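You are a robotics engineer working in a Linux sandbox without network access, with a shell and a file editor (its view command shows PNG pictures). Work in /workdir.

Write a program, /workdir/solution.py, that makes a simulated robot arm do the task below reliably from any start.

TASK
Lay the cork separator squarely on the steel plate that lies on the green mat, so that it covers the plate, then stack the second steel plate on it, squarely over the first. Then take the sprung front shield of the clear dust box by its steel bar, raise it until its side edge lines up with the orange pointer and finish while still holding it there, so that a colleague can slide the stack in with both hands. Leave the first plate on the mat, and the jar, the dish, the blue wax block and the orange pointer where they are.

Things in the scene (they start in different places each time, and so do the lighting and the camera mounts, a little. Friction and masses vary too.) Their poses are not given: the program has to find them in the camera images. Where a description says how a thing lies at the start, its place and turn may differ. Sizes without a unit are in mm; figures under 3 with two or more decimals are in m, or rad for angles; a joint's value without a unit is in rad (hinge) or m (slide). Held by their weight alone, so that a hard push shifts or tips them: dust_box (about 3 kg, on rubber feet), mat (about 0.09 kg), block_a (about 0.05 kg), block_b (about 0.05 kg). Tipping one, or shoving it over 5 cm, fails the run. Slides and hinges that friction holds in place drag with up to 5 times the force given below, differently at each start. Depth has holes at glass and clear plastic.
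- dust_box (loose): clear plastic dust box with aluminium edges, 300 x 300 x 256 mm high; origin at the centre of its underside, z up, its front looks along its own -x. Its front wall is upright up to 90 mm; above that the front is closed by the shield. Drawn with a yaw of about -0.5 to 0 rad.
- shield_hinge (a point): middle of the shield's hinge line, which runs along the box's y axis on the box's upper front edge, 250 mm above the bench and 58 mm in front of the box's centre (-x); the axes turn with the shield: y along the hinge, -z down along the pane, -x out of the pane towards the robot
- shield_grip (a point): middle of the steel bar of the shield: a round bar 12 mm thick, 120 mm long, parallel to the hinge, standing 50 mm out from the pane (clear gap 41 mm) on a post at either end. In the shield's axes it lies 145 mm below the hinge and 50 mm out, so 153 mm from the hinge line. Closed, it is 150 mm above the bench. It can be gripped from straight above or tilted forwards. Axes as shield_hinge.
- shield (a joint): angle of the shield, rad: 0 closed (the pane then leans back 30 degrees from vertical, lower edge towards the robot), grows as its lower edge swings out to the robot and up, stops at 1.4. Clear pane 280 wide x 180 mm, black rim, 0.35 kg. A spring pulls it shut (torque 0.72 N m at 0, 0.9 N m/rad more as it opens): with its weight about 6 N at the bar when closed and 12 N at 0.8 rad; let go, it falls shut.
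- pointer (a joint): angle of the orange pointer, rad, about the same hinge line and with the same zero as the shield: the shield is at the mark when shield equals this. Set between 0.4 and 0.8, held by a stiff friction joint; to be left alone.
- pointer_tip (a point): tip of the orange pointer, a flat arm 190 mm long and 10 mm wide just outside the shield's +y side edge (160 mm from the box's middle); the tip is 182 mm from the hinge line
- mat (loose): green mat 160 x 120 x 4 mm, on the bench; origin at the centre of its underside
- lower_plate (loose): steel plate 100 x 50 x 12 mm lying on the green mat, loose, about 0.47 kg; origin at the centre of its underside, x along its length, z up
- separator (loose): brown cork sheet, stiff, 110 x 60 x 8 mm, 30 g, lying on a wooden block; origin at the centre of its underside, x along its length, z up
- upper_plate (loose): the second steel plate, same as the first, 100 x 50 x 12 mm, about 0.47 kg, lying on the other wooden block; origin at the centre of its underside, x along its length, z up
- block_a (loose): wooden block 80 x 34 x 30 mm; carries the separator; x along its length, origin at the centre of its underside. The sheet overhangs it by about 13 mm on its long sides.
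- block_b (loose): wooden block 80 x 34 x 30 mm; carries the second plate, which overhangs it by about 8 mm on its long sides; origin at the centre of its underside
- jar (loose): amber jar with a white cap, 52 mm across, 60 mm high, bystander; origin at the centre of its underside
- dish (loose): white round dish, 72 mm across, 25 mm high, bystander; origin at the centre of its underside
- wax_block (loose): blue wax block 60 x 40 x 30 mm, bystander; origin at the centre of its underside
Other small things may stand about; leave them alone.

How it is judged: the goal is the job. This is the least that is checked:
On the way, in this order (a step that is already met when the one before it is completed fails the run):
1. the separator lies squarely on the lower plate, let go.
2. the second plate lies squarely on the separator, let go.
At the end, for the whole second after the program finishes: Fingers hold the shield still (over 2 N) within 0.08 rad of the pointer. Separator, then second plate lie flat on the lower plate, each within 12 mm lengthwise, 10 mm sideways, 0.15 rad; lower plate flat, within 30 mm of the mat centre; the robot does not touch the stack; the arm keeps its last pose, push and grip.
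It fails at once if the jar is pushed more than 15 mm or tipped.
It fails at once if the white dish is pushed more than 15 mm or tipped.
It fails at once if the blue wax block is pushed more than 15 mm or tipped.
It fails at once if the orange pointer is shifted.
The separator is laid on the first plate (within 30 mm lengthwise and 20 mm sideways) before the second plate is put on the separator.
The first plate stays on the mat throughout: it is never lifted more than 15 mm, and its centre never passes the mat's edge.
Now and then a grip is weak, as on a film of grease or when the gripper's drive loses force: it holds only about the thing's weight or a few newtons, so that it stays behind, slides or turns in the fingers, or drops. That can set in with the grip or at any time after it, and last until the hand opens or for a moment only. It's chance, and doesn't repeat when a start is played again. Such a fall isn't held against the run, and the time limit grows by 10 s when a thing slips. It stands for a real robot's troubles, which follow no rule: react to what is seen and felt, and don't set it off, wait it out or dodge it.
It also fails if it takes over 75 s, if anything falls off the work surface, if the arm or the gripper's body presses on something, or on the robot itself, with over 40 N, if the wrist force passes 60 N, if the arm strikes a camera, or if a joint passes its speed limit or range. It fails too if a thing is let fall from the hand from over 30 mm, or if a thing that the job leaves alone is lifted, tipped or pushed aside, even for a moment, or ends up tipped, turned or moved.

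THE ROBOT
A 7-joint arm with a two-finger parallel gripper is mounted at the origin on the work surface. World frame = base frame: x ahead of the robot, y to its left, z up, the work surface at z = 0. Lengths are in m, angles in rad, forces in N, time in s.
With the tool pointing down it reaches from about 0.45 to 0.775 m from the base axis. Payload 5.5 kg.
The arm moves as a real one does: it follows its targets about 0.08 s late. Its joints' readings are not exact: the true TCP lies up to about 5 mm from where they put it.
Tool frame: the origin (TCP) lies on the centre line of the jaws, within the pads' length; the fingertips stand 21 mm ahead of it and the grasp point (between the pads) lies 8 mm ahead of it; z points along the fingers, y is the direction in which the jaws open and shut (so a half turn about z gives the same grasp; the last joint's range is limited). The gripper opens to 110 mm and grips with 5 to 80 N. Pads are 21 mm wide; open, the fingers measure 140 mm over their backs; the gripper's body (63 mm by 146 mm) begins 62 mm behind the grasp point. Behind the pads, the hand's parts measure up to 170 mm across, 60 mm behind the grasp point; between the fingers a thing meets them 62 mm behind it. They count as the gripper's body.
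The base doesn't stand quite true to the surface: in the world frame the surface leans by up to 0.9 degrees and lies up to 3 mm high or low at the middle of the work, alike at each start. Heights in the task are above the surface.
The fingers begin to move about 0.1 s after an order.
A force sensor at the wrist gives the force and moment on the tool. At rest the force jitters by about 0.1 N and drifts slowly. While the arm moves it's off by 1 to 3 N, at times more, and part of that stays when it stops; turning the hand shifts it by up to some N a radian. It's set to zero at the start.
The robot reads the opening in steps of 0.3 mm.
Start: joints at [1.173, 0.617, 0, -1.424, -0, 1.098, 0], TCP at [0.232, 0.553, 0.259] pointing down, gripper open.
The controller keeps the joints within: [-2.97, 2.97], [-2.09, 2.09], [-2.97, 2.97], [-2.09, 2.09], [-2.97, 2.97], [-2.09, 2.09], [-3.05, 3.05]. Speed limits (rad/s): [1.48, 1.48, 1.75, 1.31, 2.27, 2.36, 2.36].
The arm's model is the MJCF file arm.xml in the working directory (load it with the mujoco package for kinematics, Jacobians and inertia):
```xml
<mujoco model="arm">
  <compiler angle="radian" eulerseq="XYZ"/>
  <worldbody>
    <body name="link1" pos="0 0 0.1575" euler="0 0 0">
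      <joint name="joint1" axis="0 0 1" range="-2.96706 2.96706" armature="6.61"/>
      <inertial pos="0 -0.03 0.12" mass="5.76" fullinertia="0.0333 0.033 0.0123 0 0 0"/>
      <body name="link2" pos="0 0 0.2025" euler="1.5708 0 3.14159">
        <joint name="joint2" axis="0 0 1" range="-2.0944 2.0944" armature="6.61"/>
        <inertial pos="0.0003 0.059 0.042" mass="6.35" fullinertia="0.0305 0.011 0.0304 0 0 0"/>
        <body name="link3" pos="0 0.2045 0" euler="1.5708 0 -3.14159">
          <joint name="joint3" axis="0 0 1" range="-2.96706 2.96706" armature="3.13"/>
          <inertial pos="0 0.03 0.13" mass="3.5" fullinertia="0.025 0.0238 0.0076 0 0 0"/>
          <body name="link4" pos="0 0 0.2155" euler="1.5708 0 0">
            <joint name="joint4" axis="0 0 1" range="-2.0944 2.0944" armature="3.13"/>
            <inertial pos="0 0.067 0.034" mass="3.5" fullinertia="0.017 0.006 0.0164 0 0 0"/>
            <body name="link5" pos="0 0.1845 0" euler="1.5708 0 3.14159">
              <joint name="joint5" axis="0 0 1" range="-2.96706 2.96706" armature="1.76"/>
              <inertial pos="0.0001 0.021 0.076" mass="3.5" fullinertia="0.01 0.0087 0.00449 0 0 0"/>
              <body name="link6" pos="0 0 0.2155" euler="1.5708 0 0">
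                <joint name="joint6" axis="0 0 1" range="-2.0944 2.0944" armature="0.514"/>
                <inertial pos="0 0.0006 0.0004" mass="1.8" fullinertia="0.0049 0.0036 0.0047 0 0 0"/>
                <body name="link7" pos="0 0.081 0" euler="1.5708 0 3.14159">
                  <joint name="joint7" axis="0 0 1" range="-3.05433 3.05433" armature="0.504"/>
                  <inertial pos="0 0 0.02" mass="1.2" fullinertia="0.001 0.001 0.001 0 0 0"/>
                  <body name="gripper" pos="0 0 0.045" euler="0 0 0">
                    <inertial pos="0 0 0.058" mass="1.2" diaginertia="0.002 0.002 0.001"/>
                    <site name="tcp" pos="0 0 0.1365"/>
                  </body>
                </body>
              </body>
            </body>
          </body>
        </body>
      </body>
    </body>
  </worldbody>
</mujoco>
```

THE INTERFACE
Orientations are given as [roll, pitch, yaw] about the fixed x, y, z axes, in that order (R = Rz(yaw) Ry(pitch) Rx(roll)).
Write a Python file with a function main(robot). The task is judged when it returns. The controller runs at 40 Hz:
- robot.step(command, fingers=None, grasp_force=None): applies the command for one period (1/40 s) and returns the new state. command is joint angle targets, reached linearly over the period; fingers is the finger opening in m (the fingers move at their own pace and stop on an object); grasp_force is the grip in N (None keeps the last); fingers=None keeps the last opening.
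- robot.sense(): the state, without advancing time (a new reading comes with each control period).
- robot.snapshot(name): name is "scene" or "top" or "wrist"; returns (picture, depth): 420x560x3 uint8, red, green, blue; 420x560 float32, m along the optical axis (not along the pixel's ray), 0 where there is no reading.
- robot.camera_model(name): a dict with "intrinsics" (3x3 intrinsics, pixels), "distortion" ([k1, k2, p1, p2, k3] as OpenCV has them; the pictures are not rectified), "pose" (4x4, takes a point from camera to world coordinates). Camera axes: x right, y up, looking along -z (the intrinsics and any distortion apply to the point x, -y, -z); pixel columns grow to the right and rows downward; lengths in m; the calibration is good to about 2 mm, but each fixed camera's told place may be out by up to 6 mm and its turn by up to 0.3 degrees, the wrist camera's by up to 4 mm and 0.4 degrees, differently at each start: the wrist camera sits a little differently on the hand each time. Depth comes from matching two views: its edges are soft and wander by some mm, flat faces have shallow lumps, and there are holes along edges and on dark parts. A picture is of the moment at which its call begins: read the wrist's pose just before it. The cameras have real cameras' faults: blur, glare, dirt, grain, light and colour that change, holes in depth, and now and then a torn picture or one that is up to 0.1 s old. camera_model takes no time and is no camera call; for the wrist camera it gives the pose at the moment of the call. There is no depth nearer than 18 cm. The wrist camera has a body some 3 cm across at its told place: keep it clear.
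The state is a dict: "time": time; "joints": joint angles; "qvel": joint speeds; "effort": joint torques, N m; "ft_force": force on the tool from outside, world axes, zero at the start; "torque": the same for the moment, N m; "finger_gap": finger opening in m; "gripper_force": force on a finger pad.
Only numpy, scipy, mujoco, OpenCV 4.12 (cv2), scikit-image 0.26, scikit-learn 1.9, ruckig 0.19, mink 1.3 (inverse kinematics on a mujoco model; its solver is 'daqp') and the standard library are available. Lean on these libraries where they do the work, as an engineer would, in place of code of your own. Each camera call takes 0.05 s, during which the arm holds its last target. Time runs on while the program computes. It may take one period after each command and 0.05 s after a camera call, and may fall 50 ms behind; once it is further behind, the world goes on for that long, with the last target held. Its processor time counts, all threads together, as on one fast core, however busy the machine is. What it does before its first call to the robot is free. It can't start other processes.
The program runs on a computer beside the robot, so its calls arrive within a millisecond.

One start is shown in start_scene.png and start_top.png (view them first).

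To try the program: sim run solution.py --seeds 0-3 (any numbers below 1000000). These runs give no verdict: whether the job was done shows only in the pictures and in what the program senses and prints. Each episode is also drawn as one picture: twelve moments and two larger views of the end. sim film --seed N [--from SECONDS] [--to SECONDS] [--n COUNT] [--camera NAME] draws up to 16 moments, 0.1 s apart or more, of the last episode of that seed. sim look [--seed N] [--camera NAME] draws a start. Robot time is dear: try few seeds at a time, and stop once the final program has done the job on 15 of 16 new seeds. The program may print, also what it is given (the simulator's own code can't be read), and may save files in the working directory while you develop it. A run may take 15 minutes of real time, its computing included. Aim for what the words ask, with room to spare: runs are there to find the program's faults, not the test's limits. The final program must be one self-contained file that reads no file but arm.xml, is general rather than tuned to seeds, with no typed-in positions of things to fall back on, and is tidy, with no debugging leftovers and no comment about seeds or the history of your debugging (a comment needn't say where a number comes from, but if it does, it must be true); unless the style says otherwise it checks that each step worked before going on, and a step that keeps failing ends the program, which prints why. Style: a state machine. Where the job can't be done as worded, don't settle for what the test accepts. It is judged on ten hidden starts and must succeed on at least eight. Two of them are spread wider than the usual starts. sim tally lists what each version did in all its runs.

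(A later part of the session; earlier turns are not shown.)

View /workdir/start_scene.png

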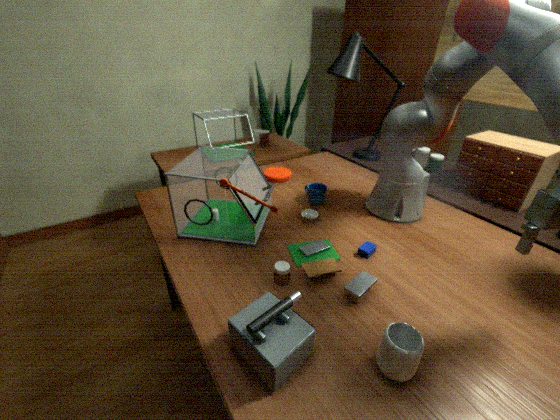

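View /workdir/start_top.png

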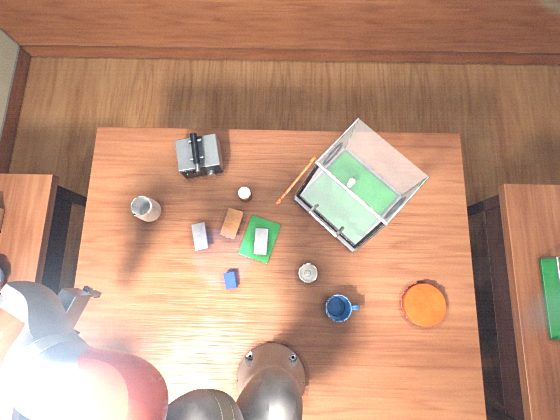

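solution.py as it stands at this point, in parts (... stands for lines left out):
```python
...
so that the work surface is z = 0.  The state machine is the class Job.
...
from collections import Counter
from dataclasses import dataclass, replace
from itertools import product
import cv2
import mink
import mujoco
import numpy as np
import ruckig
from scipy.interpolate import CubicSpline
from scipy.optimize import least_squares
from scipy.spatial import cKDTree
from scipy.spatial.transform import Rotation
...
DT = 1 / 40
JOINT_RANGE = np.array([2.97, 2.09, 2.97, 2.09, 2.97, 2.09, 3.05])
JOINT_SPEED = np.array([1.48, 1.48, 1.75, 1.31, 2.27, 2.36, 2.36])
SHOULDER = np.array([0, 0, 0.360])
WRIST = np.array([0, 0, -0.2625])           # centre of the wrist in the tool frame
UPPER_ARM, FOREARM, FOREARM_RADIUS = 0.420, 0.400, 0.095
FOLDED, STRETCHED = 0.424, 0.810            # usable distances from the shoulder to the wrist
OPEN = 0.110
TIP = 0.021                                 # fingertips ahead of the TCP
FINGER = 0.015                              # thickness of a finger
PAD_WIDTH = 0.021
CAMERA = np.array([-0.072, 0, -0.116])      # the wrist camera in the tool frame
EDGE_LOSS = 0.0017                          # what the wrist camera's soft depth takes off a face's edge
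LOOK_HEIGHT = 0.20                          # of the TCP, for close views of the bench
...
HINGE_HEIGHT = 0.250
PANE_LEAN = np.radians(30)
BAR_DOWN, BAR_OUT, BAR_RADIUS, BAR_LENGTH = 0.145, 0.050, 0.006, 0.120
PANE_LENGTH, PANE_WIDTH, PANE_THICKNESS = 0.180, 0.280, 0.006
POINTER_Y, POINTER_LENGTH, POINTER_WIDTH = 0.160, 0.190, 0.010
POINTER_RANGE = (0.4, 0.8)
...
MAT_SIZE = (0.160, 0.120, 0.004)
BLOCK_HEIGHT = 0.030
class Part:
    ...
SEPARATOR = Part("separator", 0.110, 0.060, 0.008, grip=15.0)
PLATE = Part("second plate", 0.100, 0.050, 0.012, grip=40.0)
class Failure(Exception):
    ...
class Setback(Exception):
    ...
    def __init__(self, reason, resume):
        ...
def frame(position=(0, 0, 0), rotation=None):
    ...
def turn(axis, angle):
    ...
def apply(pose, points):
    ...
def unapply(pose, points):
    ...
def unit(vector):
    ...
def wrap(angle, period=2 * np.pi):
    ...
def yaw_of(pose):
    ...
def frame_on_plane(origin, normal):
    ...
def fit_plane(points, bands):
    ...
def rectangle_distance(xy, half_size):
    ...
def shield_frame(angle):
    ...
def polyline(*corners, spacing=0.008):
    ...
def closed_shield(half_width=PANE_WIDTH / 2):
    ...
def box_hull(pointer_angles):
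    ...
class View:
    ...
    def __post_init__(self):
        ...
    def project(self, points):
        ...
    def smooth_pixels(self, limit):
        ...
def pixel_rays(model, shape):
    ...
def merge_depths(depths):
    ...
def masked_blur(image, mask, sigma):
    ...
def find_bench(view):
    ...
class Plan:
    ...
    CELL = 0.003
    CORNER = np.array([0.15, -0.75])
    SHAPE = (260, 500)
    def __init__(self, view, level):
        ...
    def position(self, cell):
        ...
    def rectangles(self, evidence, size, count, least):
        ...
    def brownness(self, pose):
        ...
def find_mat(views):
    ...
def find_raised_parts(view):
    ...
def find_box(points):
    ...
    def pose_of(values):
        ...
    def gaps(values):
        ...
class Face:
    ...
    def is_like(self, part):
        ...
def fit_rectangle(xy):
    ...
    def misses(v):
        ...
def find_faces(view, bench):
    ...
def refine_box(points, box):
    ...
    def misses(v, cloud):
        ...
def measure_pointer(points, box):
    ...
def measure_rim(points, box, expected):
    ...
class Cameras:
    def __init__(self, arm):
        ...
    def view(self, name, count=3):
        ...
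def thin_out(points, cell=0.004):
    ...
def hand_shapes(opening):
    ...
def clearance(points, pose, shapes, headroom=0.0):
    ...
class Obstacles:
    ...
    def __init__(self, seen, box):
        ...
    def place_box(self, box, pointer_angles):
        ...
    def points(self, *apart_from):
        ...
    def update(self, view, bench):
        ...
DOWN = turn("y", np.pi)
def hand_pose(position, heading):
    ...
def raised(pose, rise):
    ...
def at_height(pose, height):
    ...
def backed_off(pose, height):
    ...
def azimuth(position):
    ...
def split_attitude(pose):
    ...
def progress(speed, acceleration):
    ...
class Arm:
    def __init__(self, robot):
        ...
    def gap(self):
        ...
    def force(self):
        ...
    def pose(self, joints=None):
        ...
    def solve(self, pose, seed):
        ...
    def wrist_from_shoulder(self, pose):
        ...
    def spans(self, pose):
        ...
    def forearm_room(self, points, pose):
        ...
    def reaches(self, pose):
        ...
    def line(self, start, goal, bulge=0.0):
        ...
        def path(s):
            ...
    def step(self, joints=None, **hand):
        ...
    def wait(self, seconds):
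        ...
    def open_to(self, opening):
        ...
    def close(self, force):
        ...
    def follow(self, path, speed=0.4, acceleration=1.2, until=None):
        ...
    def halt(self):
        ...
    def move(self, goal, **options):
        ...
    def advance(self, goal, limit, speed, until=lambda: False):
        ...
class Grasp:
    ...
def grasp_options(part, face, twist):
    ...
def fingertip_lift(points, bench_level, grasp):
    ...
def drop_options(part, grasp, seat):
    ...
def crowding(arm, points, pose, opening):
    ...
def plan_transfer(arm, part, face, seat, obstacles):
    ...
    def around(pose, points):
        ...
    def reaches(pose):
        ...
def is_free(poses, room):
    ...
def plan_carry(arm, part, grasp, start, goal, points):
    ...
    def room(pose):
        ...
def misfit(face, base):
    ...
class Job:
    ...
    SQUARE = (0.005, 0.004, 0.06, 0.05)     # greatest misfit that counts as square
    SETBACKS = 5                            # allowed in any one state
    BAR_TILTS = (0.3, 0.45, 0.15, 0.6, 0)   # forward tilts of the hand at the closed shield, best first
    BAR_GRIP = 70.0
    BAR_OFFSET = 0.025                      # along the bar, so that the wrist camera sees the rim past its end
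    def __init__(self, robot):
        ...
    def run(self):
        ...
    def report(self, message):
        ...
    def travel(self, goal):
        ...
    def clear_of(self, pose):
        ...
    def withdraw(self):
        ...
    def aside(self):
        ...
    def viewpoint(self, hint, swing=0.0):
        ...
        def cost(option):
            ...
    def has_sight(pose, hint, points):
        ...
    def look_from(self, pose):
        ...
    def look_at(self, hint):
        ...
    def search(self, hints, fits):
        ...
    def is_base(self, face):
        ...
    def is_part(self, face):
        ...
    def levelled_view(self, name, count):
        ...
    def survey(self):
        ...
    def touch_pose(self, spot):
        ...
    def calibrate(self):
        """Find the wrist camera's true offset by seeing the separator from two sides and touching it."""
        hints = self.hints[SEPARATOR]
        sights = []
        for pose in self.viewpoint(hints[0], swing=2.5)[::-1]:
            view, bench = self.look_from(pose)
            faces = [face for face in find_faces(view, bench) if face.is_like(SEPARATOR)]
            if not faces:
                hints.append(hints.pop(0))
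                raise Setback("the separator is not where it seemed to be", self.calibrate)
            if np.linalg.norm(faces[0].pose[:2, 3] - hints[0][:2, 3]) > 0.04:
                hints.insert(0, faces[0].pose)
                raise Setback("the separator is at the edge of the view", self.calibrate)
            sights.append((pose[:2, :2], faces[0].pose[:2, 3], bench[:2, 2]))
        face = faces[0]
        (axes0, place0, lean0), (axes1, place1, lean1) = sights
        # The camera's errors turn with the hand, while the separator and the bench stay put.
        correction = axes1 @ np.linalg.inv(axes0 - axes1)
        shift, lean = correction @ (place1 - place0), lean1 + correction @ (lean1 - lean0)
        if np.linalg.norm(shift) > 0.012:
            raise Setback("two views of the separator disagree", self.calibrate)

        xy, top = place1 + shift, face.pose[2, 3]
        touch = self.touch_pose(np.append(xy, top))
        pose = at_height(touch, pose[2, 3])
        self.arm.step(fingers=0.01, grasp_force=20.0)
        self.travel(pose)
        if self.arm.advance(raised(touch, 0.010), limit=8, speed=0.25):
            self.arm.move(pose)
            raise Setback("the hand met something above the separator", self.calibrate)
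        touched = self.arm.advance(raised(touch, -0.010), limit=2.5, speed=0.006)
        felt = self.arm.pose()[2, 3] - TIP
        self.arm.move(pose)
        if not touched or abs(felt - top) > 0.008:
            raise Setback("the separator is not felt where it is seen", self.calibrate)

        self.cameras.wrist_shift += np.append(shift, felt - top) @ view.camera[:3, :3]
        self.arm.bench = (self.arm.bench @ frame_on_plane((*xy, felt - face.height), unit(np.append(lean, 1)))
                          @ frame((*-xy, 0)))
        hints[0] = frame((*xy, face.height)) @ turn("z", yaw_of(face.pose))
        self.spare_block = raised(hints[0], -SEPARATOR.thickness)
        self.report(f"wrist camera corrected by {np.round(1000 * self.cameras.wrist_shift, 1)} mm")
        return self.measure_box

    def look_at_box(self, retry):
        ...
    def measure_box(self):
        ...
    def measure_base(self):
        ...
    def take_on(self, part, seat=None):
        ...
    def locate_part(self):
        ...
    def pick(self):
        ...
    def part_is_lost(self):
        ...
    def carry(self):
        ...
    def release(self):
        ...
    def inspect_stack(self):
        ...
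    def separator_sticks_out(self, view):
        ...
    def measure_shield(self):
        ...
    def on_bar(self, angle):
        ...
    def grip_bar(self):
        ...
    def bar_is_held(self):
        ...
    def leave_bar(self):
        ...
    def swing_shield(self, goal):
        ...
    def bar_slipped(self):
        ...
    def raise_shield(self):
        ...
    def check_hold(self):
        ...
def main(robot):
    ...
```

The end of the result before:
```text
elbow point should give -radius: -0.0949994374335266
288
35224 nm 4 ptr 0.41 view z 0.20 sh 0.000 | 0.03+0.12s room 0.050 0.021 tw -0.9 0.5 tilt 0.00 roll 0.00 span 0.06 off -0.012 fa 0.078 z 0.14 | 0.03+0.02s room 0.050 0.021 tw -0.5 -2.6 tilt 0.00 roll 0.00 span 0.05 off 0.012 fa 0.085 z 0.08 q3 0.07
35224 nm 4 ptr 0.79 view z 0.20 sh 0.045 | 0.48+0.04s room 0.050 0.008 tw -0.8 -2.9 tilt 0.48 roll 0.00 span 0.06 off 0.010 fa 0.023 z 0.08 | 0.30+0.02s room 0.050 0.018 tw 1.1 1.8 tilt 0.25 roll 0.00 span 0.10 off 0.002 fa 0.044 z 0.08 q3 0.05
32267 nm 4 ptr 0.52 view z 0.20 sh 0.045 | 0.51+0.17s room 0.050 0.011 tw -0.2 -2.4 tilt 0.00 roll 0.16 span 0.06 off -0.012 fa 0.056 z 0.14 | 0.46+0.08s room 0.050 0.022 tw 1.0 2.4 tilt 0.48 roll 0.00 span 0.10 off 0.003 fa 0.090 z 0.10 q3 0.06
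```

```bash
cd /workdir; sim run solution.py --seeds 200-207 | grep -v -e "camera corrected" -e printed: -e drawn | sed 's/(forces.*limit)//'
```

```text
seed 200: ran (52.39 s, 0.77 s of it while the program computed)
  peaks : {'wrist_N': 10.6, 'joint_speed': 0.8}
    [ 11.7 s] the pointer stands at 0.631 rad
    [ 27.9 s] the separator lies on the first plate, off by 0.3 mm lengthwise, 0.2 mm sideways, 0.006 rad
    [ 41.9 s] the second plate lies on the separator, off by 0.9 mm lengthwise, 0.0 mm sideways, 0.005 rad
    [ 44.7 s] the pointer stands at 0.630 rad
    [ 51.1 s] done: the shield is held at the pointer, and its rim is seen at 0.635 rad
seed 201: ran (45.63 s, 0.62 s of it while the program computed)
  peaks : {'wrist_N': 11.08, 'joint_speed': 0.8}
    [ 11.7 s] the pointer stands at 0.658 rad
    [ 24.7 s] the separator lies on the first plate, off by 0.2 mm lengthwise, 0.2 mm sideways, 0.000 rad
    [ 36.0 s] the second plate lies on the separator, off by 0.1 mm lengthwise, 0.1 mm sideways, 0.002 rad
    [ 37.8 s] the pointer stands at 0.666 rad
    [ 44.3 s] done: the shield is held at the pointer, and its rim is seen at 0.669 rad
seed 202: ran (47.08 s, 0.6 s of it while the program computed)
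  peaks : {'wrist_N': 12.04, 'joint_speed': 0.8}
    [ 11.7 s] the pointer stands at 0.512 rad
    [ 25.9 s] the separator lies on the first plate, off by 0.1 mm lengthwise, 0.0 mm sideways, 0.000 rad
    [ 38.0 s] the second plate lies on the separator, off by 0.5 mm lengthwise, 0.0 mm sideways, 0.001 rad
    [ 39.7 s] the pointer stands at 0.511 rad
    [ 45.8 s] done: the shield is held at the pointer, and its rim is seen at 0.516 rad
seed 203: ran (45.43 s, 0.63 s of it while the program computed)
  peaks : {'wrist_N': 11.05, 'joint_speed': 0.79}
    [ 11.4 s] the pointer stands at 0.519 rad
    [ 23.9 s] the separator lies on the first plate, off by 0.7 mm lengthwise, 0.1 mm sideways, 0.003 rad
    [ 36.2 s] the second plate lies on the separator, off by 0.5 mm lengthwise, 0.0 mm sideways, 0.003 rad
    [ 37.9 s] the pointer stands at 0.532 rad
    [ 44.1 s] done: the shield is held at the pointer, and its rim is seen at 0.537 rad
seed 204: ran (44.13 s, 0.6 s of it while the program computed)
  peaks : {'wrist_N': 10.22, 'joint_speed': 0.8}
    [ 11.7 s] the pointer stands at 0.401 rad
    [ 24.6 s] the separator lies on the first plate, off by 0.2 mm lengthwise, 0.0 mm sideways, 0.005 rad
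    [ 35.4 s] the second plate lies on the separator, off by 0.6 mm lengthwise, 0.1 mm sideways, 0.000 rad
    [ 37.1 s] the pointer stands at 0.400 rad
    [ 42.8 s] done: the shield is held at the pointer, and its rim is seen at 0.408 rad
seed 205: ran (45.4 s, 0.57 s of it while the program computed)
  peaks : {'wrist_N': 10.26, 'joint_speed': 0.8}
    [ 12.0 s] the pointer stands at 0.557 rad
    [ 24.4 s] the separator lies on the first plate, off by 0.2 mm lengthwise, 0.5 mm sideways, 0.003 rad
    [ 36.0 s] the second plate lies on the separator, off by 0.3 mm lengthwise, 0.1 mm sideways, 0.003 rad
    [ 37.8 s] the pointer stands at 0.562 rad
    [ 44.1 s] done: the shield is held at the pointer, and its rim is seen at 0.568 rad
seed 206: ran (51.88 s, 0.56 s of it while the program computed)
  peaks : {'wrist_N': 11.25, 'joint_speed': 0.8}
    [ 11.5 s] the pointer stands at 0.401 rad
    [ 19.5 s] carry: the separator slipped from the fingers
    [ 31.9 s] the separator lies on the first plate, off by 0.4 mm lengthwise, 0.3 mm sideways, 0.004 rad
    [ 42.6 s] the second plate lies on the separator, off by 0.2 mm lengthwise, 0.0 mm sideways, 0.002 rad
    [ 44.8 s] the pointer stands at 0.418 rad
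    [ 50.6 s] done: the shield is held at the pointer, and its rim is seen at 0.429 rad
seed 207: ran (45.28 s, 0.57 s of it while the program computed)
  peaks : {'wrist_N': 13.75, 'joint_speed': 0.8}
    [ 11.8 s] the pointer stands at 0.715 rad
    [ 24.9 s] the separator lies on the first plate, off by 0.4 mm lengthwise, 0.2 mm sideways, 0.000 rad
    [ 35.7 s] the second plate lies on the separator, off by 0.5 mm lengthwise, 0.1 mm sideways, 0.002 rad
    [ 37.4 s] the pointer stands at 0.721 rad
    [ 44.0 s] done: the shield is held at the pointer, and its rim is seen at 0.723 rad
8 run
```

```bash
cd /workdir; sim run solution.py --seeds 208-215 | grep -v -e "camera corrected" -e printed: -e drawn | sed 's/(forces.*limit)//'; sim film --seed 206 --from 0 --to 44.7 --n 2 --camera scene
```

```text
seed 208: ran (47.98 s, 0.6 s of it while the program computed)
  peaks : {'wrist_N': 11.27, 'joint_speed': 0.8}
    [ 11.8 s] the pointer stands at 0.769 rad
    [ 26.8 s] the separator lies on the first plate, off by 0.2 mm lengthwise, 0.2 mm sideways, 0.003 rad
    [ 37.2 s] the second plate lies on the separator, off by 0.2 mm lengthwise, 0.1 mm sideways, 0.011 rad
    [ 40.0 s] the pointer stands at 0.769 rad
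    [ 46.7 s] done: the shield is held at the pointer, and its rim is seen at 0.780 rad
seed 209: ran (44.46 s, 0.61 s of it while the program computed)
  peaks : {'wrist_N': 15.68, 'joint_speed': 0.8}
    [ 12.4 s] the pointer stands at 0.453 rad
    [ 26.2 s] the separator lies on the first plate, off by 0.2 mm lengthwise, 0.6 mm sideways, 0.002 rad
    [ 35.4 s] the second plate lies on the separator, off by 0.4 mm lengthwise, 0.1 mm sideways, 0.004 rad
    [ 37.2 s] the pointer stands at 0.460 rad
    [ 43.2 s] done: the shield is held at the pointer, and its rim is seen at 0.465 rad
seed 210: ran (44.77 s, 0.59 s of it while the program computed)
  peaks : {'wrist_N': 11.1, 'joint_speed': 0.8}
    [ 11.9 s] the pointer stands at 0.391 rad
    [ 25.0 s] the separator lies on the first plate, off by 0.2 mm lengthwise, 0.3 mm sideways, 0.001 rad
    [ 35.7 s] the second plate lies on the separator, off by 0.6 mm lengthwise, 0.1 mm sideways, 0.002 rad
    [ 37.7 s] the pointer stands at 0.400 rad
    [ 43.5 s] done: the shield is held at the pointer, and its rim is seen at 0.408 rad
seed 211: ran (45.0 s, 0.6 s of it while the program computed)
  peaks : {'wrist_N': 10.71, 'joint_speed': 0.8}
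    [ 12.1 s] the pointer stands at 0.523 rad
    [ 24.9 s] the separator lies on the first plate, off by 0.3 mm lengthwise, 0.2 mm sideways, 0.003 rad
    [ 35.7 s] the second plate lies on the separator, off by 0.2 mm lengthwise, 0.1 mm sideways, 0.009 rad
    [ 37.6 s] the pointer stands at 0.520 rad
    [ 43.7 s] done: the shield is held at the pointer, and its rim is seen at 0.523 rad
seed 212: ran (46.41 s, 0.66 s of it while the program computed)
  peaks : {'wrist_N': 10.99, 'joint_speed': 0.8}
    [ 12.3 s] the pointer stands at 0.453 rad
    [ 26.4 s] the separator lies on the first plate, off by 0.4 mm lengthwise, 0.1 mm sideways, 0.001 rad
    [ 37.1 s] the second plate lies on the separator, off by 0.2 mm lengthwise, 0.0 mm sideways, 0.000 rad
    [ 39.2 s] the pointer stands at 0.451 rad
    [ 45.1 s] done: the shield is held at the pointer, and its rim is seen at 0.453 rad
seed 213: ran (45.78 s, 0.6 s of it while the program computed)
  peaks : {'wrist_N': 12.33, 'joint_speed': 0.8}
    [ 12.2 s] the pointer stands at 0.550 rad
    [ 25.4 s] the separator lies on the first plate, off by 0.2 mm lengthwise, 0.0 mm sideways, 0.001 rad
    [ 36.3 s] the second plate lies on the separator, off by 0.5 mm lengthwise, 0.0 mm sideways, 0.001 rad
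    [ 38.3 s] the pointer stands at 0.546 rad
    [ 44.5 s] done: the shield is held at the pointer, and its rim is seen at 0.550 rad
seed 214: ran (46.85 s, 0.6 s of it while the program computed)
  peaks : {'wrist_N': 11.22, 'joint_speed': 0.8}
    [ 11.8 s] the pointer stands at 0.575 rad
    [ 25.8 s] the separator lies on the first plate, off by 0.2 mm lengthwise, 0.3 mm sideways, 0.001 rad
    [ 37.4 s] the second plate lies on the separator, off by 0.3 mm lengthwise, 0.2 mm sideways, 0.002 rad
    [ 39.4 s] the pointer stands at 0.573 rad
    [ 45.5 s] done: the shield is held at the pointer, and its rim is seen at 0.578 rad
seed 215: ran (48.07 s, 0.54 s of it while the program computed)
  peaks : {'wrist_N': 11.39, 'joint_speed': 0.79}
    [ 12.5 s] the pointer stands at 0.593 rad
    [ 26.0 s] the separator lies on the first plate, off by 0.0 mm lengthwise, 0.1 mm sideways, 0.003 rad
    [ 38.3 s] the second plate lies on the separator, off by 0.1 mm lengthwise, 0.2 mm sideways, 0.003 rad
    [ 40.5 s] the pointer stands at 0.596 rad
    [ 46.8 s] done: the shield is held at the pointer, and its rim is seen at 0.595 rad
8 run
picture: /workdir/pics/part_2_206.png
```

```bash
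cd /workdir; cat > dev/chk.py <<'E'
import subprocess,cv2,numpy as np
A=[];B=[]
for s in range(200,216):
    ims={}
    for cam in('top','scene'):
        p=subprocess.run(f'sim film --seed {s} --from 0 --n 2 --camera {cam}',shell=True,capture_output=True,text=True).stdout.split('picture: ')[1].strip()
        im=cv2.imread(p); w=im.shape[1]//2; ims[cam]=(im[:,:w],im[:,w:2*w])
    a,b=ims['top']; g=lambda x:cv2.cvtColor(x,cv2.COLOR_BGR2GRAY)
    t=cv2.resize(np.dstack([g(b),g(b),g(a)])[110:350,130:470],None,fx=1.45,fy=1.45); cv2.putText(t,str(s),(3,18),0,.6,(0,255,255),2);A.append(t)
    a,b=ims['scene']
    t=cv2.resize(np.hstack([a[150:260,190:330],b[150:260,190:330]]),None,fx=1.8,fy=1.8,interpolation=cv2.INTER_CUBIC)
    m=cv2.resize(np.dstack([g(b),g(b),g(a)])[130:330,160:440],None,fx=1.8,fy=1.8)
    t=np.vstack([t,m]);cv2.putText(t,str(s),(3,18),0,.6,(0,255,255),2);B.append(t)
for n,L in(('a',A),('b',B)): cv2.imwrite(f'pics/{n}.png',np.vstack([np.hstack(L[i:i+4]) for i in range(0,16,4)]))
E
python dev/chk.py; sim tally solution.py
```

View /workdir/pics/a.png

View /workdir/pics/b.png

```text
version 1, dev/c0.py: 1 runs, on seeds 0; peak wrist force 0 N, highest fall 0 mm, largest shift of a thing to be left alone 0 mm
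version 2, dev/c1.py: 5 runs, on seeds 0-4; peak wrist force 4 N, highest fall 0 mm, largest shift of a thing to be left alone 0 mm
version 3, dev/log.py: 5 runs, on seeds 0-4; peak wrist force 30 N, highest fall 0 mm, largest shift of a thing to be left alone 2 mm
version 4, dev/log.py: 2 runs, on seeds 3,5; peak wrist force 11 N, highest fall 0 mm, largest shift of a thing to be left alone 0 mm
version 5, dev/sv.py: 24 runs, on seeds 10-33; peak wrist force 0 N, highest fall 0 mm, largest shift of a thing to be left alone 0 mm
version 6, dev/log.py: 3 runs, on seeds 11,21,26; peak wrist force 11 N, highest fall 0 mm, largest shift of a thing to be left alone 1 mm
version 7, dev/drop.py: 7 runs, on seeds 13,16,21,29; peak wrist force 38 N, highest fall 44 mm, largest shift of a thing to be left alone 0 mm
version 8, dev/bar.py: 2 runs, on seeds 10,29; peak wrist force 19 N, highest fall 0 mm, largest shift of a thing to be left alone 3 mm
version 9, solution.py: 8 runs, on seeds 100-107; peak wrist force 12 N, highest fall 0 mm, largest shift of a thing to be left alone 2 mm
version 10, solution.py as it stands: 16 runs, on seeds 200-215; peak wrist force 16 N, highest fall 7 mm, largest shift of a thing to be left alone 2 mm
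```

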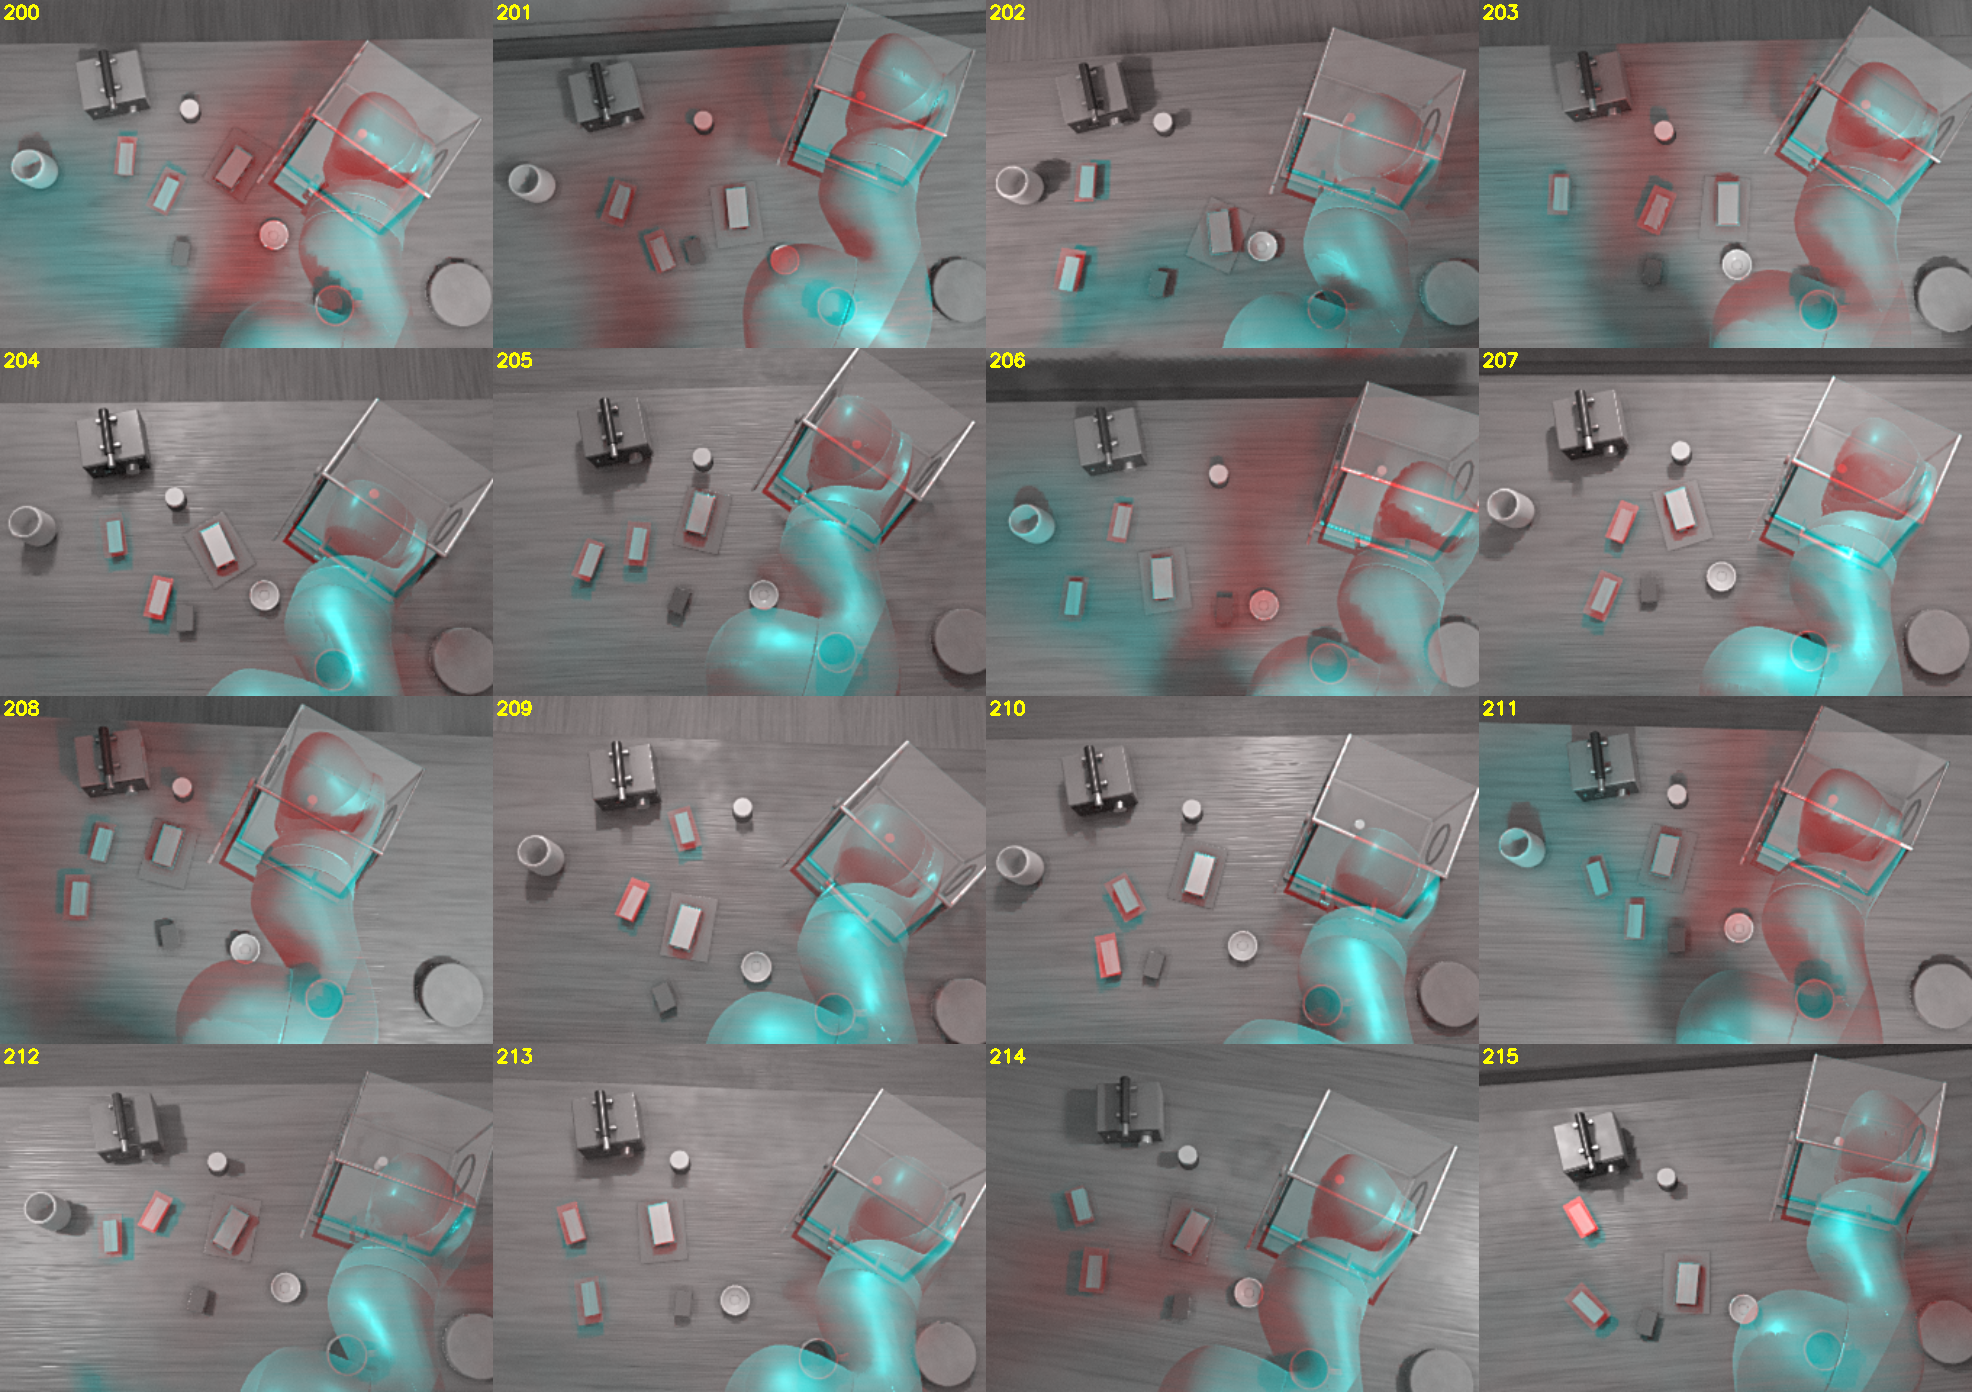

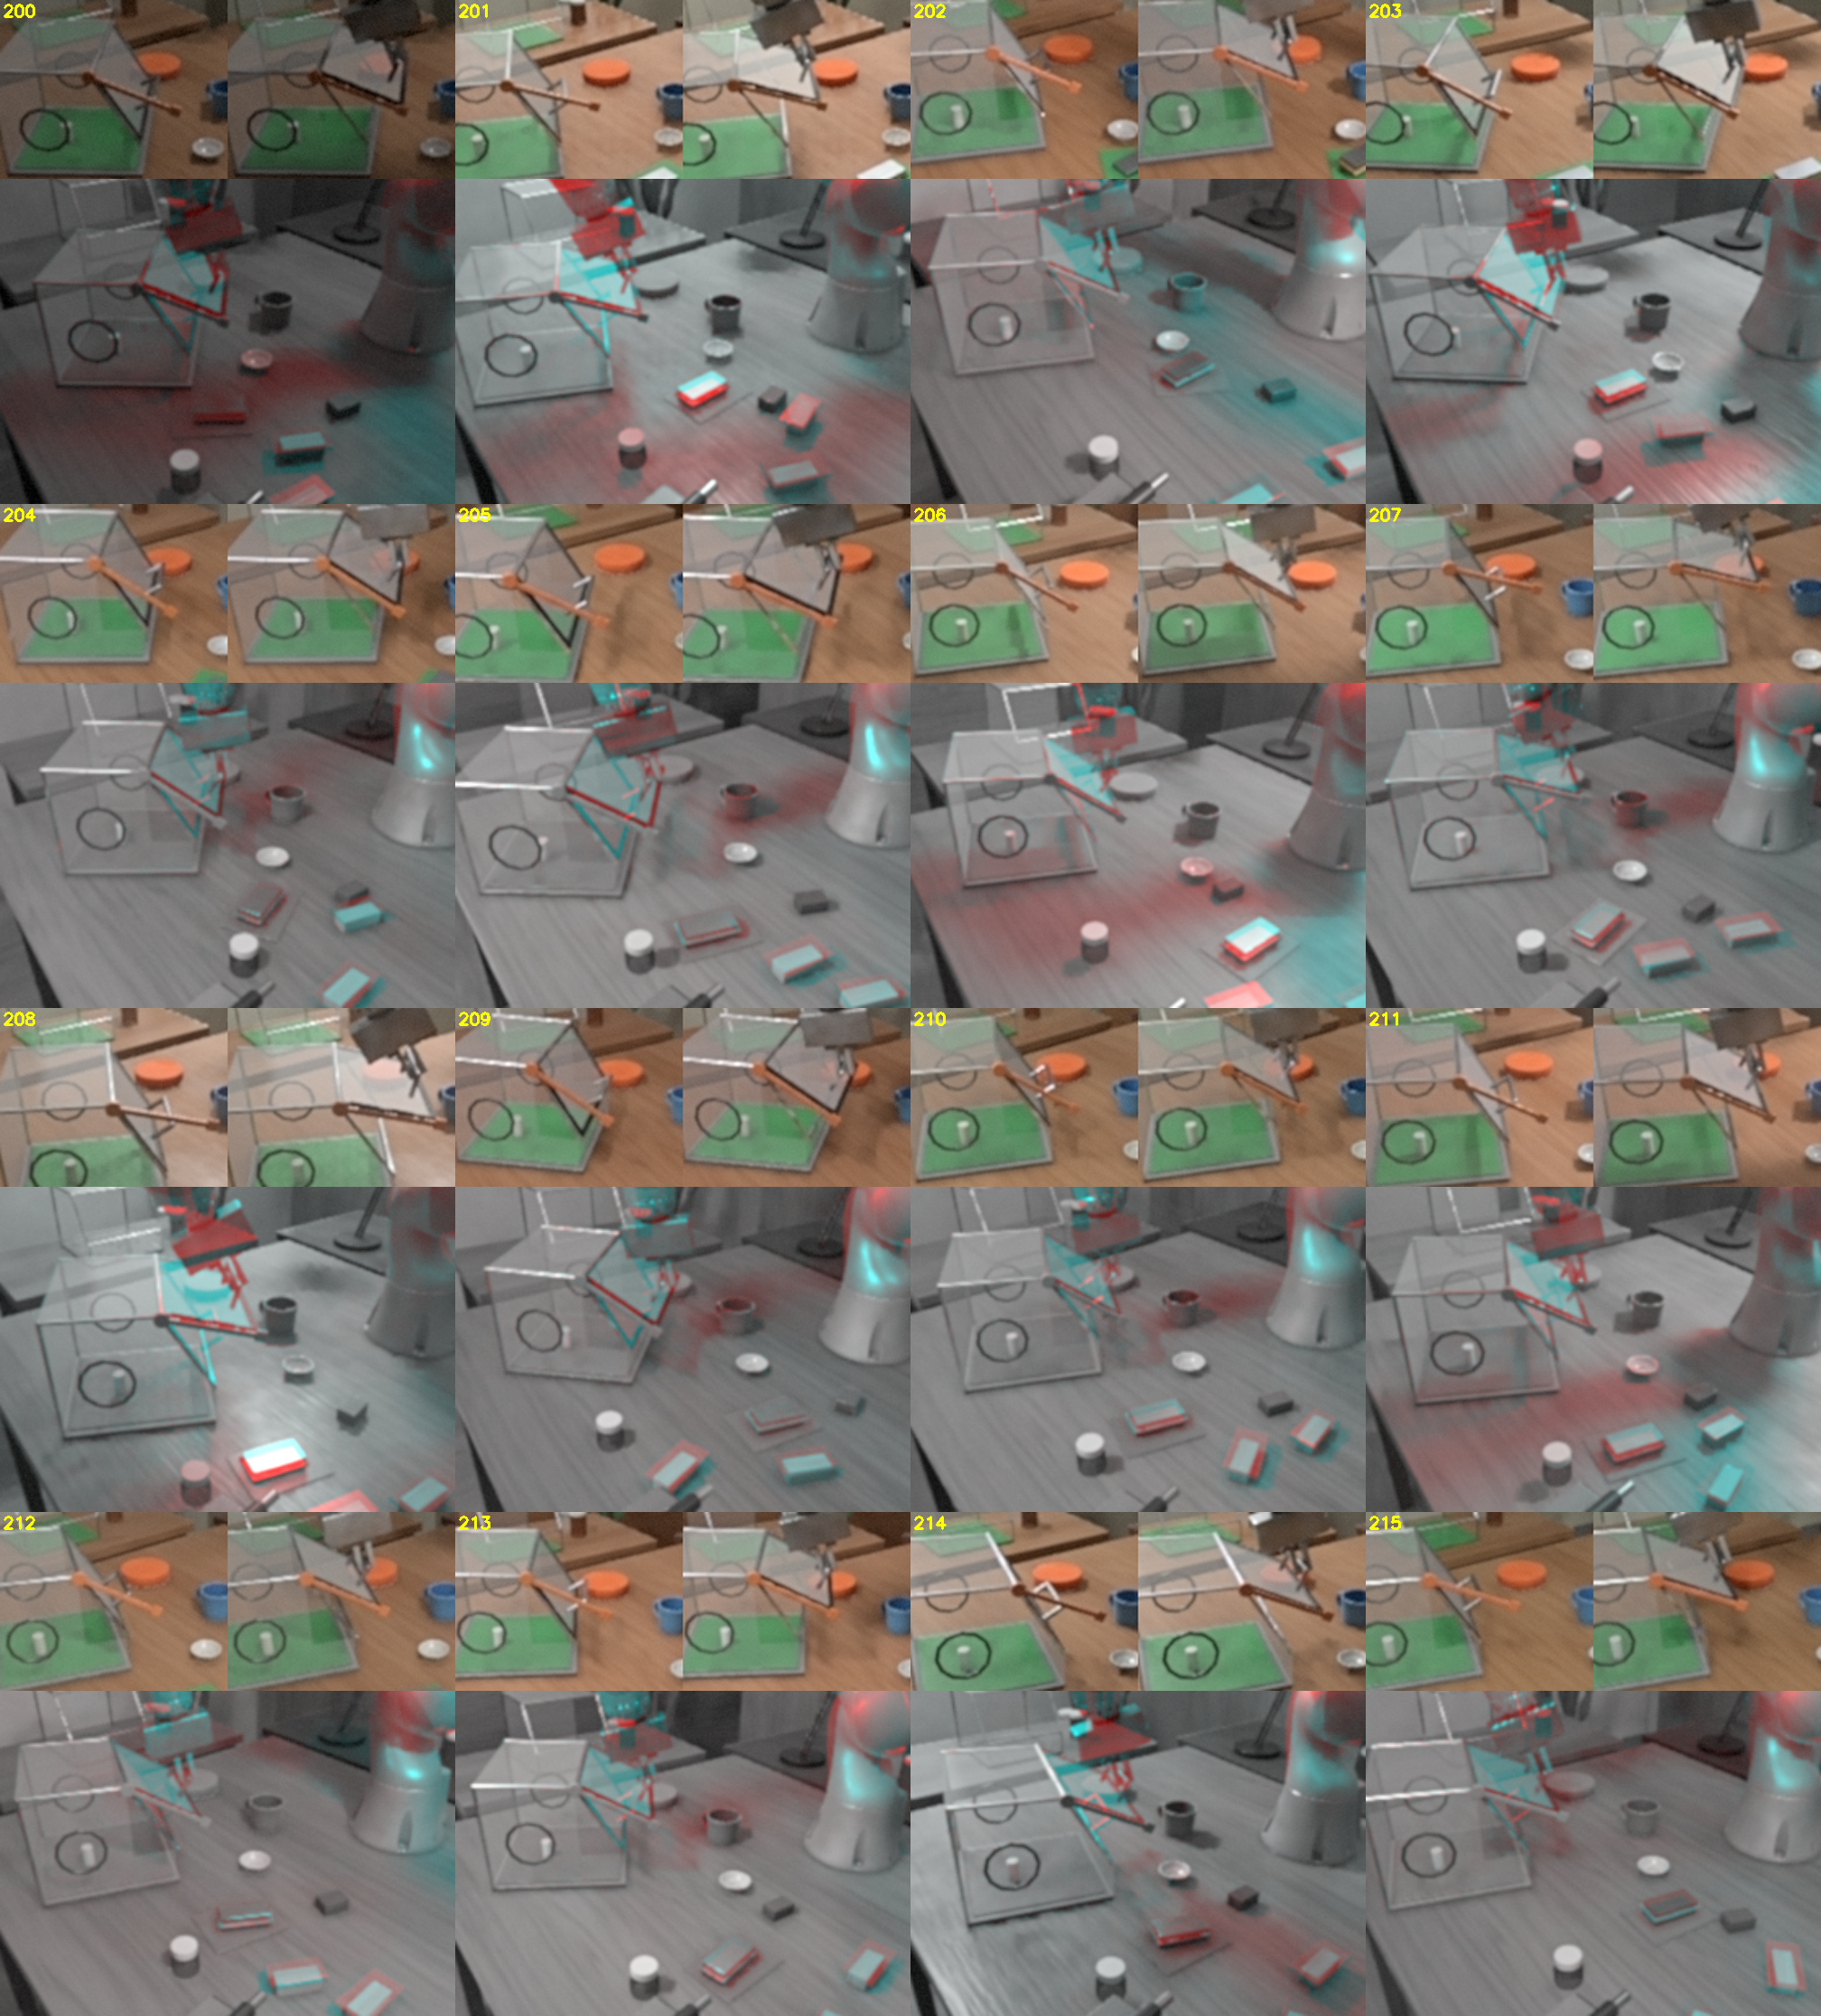

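```bash
cd /workdir; python - <<'E'
import ast,re
s=open('solution.py').read();t=ast.parse(s)
names={n.name for n in ast.walk(t) if isinstance(n,(ast.FunctionDef,ast.ClassDef))}|{a.asname or a.name for n in ast.walk(t) if isinstance(n,(ast.Import,ast.ImportFrom)) for a in n.names}|set(re.findall(r'\b[A-Z][A-Z_]{2,}\b',s))
print('used once:',[n for n in names if len(re.findall(r'\b'+re.escape(n)+r'\b',s))<2])
E
grep -n -i -E "pickle|open\(|debug|todo|/workdir" solution.py; grep -n "#.*seed" solution.py; sim tally solution.py | tail -1
```

```text
used once: ['main', 'CHAIN_APPROX_NONE', 'RETR_EXTERNAL', 'INTER_LINEAR', 'CC_STAT_AREA', '__post_init__', 'INTER_NEAREST']
version 10, solution.py as it stands: 16 runs, on seeds 200-215; peak wrist force 16 N, highest fall 7 mm, largest shift of a thing to be left alone 2 mm
```

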